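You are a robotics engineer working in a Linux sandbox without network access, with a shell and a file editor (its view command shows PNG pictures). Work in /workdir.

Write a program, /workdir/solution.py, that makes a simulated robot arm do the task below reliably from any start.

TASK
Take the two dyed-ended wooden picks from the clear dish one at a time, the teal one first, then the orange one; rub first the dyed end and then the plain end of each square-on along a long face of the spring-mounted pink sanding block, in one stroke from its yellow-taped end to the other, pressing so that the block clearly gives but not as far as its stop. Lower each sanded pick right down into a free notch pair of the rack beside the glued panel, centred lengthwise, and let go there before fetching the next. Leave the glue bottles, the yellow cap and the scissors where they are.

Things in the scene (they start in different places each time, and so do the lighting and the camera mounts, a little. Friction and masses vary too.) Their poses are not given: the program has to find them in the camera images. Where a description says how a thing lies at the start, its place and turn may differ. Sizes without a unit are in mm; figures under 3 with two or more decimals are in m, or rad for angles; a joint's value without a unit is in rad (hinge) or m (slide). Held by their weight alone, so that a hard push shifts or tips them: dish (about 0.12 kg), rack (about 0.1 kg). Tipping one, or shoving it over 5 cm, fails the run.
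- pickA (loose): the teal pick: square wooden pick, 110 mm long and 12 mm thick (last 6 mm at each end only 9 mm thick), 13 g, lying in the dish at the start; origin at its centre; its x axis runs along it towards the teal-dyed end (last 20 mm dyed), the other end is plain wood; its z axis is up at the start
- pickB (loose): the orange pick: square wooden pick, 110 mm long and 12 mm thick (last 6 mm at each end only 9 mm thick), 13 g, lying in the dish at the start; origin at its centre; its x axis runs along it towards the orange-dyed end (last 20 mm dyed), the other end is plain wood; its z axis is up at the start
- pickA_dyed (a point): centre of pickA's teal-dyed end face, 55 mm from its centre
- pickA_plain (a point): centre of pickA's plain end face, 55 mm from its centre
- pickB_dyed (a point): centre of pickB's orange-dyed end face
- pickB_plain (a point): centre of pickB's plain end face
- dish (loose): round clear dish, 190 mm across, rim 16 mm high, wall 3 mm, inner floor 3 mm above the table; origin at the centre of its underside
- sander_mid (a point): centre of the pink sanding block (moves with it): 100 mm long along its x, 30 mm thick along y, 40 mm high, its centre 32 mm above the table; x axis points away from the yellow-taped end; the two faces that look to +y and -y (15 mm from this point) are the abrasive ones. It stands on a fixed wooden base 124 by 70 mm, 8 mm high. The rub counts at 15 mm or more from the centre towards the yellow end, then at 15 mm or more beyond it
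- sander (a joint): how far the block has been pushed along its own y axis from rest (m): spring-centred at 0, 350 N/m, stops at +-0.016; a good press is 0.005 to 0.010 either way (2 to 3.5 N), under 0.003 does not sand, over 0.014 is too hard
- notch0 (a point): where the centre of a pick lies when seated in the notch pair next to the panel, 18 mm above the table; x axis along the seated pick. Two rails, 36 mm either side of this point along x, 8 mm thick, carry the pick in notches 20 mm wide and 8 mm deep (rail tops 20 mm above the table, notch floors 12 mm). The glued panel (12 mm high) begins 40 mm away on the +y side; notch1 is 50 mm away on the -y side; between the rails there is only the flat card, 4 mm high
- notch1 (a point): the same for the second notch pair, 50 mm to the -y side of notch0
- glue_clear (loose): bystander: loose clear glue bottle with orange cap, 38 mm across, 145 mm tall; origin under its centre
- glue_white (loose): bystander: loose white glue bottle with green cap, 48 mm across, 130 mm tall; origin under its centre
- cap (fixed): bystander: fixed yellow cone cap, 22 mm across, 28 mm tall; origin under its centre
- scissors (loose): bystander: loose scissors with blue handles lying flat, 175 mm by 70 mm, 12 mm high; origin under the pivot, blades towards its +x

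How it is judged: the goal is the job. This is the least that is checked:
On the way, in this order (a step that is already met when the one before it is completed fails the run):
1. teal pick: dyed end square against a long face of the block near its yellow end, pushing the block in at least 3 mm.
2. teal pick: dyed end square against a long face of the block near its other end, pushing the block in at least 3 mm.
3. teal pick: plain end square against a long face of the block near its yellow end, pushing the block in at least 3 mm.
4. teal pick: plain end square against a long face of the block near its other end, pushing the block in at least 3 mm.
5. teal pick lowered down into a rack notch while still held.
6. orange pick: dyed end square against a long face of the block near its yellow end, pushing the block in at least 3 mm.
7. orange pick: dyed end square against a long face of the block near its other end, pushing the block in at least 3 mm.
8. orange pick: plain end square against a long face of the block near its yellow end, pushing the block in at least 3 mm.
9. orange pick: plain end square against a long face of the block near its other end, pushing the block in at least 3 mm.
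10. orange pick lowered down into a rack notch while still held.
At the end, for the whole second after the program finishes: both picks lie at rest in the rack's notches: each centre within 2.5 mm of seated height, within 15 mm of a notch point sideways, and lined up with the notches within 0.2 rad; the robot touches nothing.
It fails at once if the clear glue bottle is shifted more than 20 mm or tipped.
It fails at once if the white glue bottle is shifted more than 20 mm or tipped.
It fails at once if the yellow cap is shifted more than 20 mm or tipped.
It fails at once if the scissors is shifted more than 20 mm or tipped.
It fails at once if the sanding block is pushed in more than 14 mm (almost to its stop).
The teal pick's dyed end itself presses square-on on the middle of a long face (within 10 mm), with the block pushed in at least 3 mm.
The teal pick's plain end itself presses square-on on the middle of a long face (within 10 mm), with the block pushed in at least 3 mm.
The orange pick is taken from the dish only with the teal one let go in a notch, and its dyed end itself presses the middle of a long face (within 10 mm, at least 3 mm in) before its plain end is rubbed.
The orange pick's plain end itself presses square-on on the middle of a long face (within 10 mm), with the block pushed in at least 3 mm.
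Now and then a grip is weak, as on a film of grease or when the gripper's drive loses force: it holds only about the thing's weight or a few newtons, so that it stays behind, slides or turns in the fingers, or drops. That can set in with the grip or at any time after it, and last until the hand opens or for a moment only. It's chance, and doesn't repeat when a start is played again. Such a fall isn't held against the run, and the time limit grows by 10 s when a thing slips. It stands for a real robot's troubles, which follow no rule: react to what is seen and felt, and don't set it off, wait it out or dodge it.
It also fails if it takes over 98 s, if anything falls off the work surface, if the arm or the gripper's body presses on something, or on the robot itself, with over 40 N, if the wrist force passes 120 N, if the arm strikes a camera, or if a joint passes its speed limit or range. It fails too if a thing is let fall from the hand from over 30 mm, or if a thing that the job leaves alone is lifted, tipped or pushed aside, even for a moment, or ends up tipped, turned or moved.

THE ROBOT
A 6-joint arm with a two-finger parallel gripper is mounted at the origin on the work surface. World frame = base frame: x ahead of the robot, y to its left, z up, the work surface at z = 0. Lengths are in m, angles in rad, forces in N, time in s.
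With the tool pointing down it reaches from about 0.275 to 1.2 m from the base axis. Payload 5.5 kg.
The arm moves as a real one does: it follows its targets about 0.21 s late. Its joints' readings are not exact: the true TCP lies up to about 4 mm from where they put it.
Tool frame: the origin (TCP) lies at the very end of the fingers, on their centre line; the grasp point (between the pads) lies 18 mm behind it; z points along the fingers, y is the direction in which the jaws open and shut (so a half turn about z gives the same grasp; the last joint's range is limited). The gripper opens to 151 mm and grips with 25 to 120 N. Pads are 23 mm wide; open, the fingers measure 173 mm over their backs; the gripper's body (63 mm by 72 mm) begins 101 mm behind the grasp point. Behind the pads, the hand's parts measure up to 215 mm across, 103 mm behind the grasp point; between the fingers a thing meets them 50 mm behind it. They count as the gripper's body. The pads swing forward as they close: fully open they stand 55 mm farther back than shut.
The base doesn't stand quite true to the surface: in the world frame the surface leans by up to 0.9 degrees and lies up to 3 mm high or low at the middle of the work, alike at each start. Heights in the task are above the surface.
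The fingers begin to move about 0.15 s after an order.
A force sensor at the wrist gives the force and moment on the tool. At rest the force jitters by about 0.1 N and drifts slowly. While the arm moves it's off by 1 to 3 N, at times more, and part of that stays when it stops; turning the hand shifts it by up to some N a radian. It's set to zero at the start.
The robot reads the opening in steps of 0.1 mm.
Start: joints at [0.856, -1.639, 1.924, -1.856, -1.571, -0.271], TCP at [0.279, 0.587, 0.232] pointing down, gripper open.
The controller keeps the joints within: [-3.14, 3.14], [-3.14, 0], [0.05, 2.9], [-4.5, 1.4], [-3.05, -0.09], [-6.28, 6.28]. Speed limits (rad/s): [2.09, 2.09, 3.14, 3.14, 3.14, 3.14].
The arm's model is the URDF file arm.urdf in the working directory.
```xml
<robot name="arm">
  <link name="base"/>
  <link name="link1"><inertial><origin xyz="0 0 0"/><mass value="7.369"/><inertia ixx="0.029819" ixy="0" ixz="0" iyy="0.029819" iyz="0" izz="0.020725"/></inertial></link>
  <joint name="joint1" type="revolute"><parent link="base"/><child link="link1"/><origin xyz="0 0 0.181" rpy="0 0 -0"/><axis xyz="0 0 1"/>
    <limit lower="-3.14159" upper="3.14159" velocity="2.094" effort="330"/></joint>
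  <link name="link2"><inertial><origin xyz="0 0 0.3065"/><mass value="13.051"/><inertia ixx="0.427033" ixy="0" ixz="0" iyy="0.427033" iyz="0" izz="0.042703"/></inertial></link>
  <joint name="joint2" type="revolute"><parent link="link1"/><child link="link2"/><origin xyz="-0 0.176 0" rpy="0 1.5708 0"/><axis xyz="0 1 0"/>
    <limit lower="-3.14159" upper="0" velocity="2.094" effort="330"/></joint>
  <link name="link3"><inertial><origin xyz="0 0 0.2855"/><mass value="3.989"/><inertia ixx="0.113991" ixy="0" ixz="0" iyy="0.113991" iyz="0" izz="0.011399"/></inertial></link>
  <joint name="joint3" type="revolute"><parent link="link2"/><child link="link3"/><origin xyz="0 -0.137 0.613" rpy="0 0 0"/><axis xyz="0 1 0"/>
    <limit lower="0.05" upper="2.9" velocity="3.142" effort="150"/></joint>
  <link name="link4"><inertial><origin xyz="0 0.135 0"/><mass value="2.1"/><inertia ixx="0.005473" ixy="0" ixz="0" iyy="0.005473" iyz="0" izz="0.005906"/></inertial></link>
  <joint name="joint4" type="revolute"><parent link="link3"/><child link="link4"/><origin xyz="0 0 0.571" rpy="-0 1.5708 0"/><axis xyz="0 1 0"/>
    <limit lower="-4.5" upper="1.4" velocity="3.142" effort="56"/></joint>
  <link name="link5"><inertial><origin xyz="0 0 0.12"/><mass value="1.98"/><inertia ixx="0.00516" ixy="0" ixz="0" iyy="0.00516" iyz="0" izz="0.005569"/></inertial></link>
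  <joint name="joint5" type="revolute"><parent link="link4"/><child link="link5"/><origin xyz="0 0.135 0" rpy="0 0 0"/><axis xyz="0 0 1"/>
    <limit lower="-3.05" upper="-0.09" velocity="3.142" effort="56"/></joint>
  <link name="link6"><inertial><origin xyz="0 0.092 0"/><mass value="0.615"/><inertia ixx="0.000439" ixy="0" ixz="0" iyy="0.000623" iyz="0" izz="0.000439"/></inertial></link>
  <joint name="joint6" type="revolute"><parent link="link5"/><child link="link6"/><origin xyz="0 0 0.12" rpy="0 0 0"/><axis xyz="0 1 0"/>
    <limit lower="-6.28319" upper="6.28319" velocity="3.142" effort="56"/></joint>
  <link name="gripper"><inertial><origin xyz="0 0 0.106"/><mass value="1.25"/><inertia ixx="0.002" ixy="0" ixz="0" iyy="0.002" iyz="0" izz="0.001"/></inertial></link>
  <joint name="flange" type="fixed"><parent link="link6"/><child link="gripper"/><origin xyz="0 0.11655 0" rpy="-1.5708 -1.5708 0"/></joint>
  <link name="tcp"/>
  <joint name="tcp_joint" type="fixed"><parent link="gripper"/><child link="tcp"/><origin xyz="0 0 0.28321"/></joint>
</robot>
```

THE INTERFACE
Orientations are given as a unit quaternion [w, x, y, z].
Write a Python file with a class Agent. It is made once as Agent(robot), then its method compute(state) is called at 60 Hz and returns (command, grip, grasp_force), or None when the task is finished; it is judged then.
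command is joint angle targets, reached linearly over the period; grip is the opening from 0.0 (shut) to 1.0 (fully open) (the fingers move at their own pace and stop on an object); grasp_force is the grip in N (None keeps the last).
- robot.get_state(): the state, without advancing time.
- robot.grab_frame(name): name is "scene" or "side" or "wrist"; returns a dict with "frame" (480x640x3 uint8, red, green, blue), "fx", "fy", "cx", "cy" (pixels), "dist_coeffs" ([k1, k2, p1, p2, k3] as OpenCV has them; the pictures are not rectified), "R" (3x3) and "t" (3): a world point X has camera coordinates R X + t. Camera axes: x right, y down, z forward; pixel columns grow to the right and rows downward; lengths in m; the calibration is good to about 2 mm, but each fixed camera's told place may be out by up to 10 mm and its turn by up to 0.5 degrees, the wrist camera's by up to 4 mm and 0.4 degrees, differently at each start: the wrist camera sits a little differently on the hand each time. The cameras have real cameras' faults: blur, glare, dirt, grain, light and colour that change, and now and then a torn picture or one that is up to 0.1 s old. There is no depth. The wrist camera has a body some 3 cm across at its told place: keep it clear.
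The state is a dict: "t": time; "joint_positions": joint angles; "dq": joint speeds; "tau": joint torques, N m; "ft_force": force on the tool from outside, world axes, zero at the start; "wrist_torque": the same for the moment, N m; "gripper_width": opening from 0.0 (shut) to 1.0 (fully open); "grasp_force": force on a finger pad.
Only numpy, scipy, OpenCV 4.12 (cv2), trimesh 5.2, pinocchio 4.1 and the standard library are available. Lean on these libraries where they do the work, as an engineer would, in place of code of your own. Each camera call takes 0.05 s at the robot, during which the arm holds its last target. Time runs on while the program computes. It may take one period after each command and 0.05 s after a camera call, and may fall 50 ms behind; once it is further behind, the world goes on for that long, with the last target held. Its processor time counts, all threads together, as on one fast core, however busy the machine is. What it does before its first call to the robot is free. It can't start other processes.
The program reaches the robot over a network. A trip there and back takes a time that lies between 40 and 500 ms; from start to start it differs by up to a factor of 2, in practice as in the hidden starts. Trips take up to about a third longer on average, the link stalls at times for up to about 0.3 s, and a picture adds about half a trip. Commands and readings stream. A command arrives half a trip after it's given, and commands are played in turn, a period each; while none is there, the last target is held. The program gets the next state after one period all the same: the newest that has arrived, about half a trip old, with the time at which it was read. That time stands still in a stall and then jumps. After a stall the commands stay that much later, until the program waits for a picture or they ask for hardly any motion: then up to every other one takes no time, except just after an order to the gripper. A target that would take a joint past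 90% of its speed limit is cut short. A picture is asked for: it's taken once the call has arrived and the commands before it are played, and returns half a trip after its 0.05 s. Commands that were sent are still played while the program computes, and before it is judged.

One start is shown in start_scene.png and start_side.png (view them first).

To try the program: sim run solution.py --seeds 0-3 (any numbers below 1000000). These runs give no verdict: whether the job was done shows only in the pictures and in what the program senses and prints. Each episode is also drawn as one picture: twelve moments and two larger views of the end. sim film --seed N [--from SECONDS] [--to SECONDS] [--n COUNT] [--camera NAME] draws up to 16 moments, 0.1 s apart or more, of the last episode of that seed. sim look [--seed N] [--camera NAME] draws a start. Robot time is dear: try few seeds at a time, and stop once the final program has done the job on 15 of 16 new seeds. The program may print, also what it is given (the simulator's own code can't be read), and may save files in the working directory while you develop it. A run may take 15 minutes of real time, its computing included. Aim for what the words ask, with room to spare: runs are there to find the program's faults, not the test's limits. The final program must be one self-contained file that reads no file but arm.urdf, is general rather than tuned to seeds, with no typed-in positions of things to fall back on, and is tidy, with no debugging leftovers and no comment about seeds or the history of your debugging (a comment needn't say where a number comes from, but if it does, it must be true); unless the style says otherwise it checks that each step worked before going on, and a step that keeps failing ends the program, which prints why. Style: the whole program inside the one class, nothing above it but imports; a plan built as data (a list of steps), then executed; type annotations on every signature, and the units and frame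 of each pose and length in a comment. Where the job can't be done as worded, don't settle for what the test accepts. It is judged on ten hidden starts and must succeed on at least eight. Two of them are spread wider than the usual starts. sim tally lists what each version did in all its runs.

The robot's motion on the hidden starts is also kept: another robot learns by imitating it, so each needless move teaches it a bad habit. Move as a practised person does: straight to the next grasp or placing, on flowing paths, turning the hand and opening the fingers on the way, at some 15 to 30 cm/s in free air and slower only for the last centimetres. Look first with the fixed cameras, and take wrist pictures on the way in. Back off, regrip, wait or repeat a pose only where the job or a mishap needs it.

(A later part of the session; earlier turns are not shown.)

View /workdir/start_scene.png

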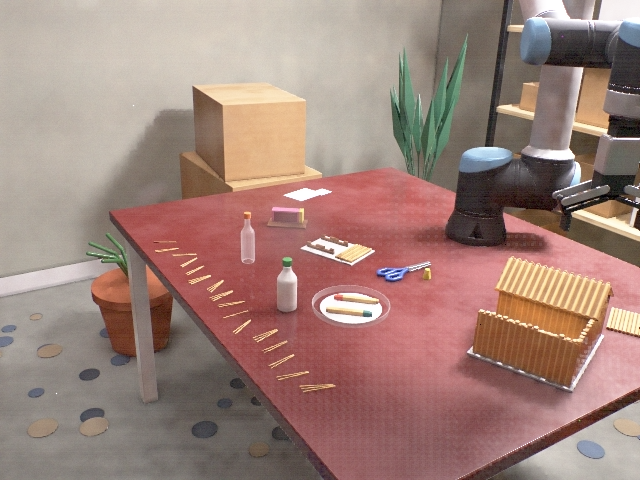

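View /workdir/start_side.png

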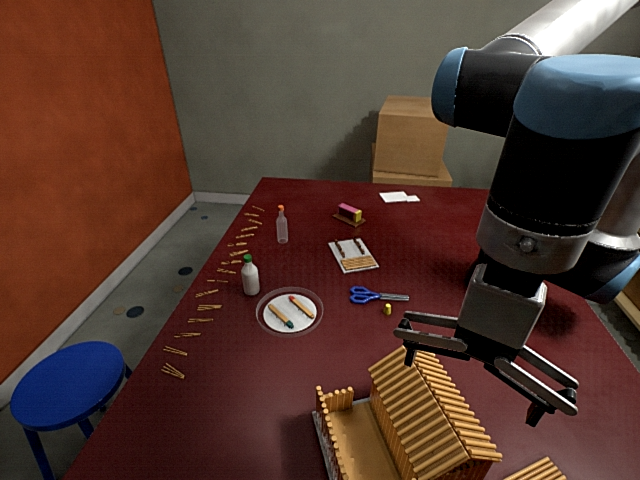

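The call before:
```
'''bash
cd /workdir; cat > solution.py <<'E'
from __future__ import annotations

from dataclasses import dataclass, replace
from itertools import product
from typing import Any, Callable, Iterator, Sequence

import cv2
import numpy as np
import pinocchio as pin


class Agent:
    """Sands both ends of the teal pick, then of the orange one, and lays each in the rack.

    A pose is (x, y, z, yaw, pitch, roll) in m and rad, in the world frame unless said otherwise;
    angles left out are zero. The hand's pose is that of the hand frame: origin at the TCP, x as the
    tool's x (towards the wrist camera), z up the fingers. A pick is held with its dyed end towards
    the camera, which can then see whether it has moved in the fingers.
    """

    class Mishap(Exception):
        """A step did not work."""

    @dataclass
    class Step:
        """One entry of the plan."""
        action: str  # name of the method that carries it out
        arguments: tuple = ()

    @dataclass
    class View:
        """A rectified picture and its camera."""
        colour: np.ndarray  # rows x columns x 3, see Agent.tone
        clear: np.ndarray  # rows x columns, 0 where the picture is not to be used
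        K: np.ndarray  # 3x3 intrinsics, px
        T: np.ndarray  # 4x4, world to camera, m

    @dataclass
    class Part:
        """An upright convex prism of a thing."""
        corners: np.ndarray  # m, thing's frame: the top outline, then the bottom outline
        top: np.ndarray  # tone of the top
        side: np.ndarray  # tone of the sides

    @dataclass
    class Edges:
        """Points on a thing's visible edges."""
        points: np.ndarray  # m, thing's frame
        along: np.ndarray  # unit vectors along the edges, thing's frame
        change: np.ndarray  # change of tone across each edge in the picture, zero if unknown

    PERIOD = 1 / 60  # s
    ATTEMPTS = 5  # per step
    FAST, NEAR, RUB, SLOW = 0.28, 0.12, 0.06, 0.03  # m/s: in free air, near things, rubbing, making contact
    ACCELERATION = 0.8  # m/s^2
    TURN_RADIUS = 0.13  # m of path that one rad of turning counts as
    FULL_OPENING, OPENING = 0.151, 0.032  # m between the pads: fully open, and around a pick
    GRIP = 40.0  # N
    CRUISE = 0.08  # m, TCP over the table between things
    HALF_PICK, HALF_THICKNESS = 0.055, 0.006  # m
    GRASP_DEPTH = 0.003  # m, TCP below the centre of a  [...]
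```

View /workdir/m.png

```text
0.0 s, survey: the fixed cameras do not show the cap
```

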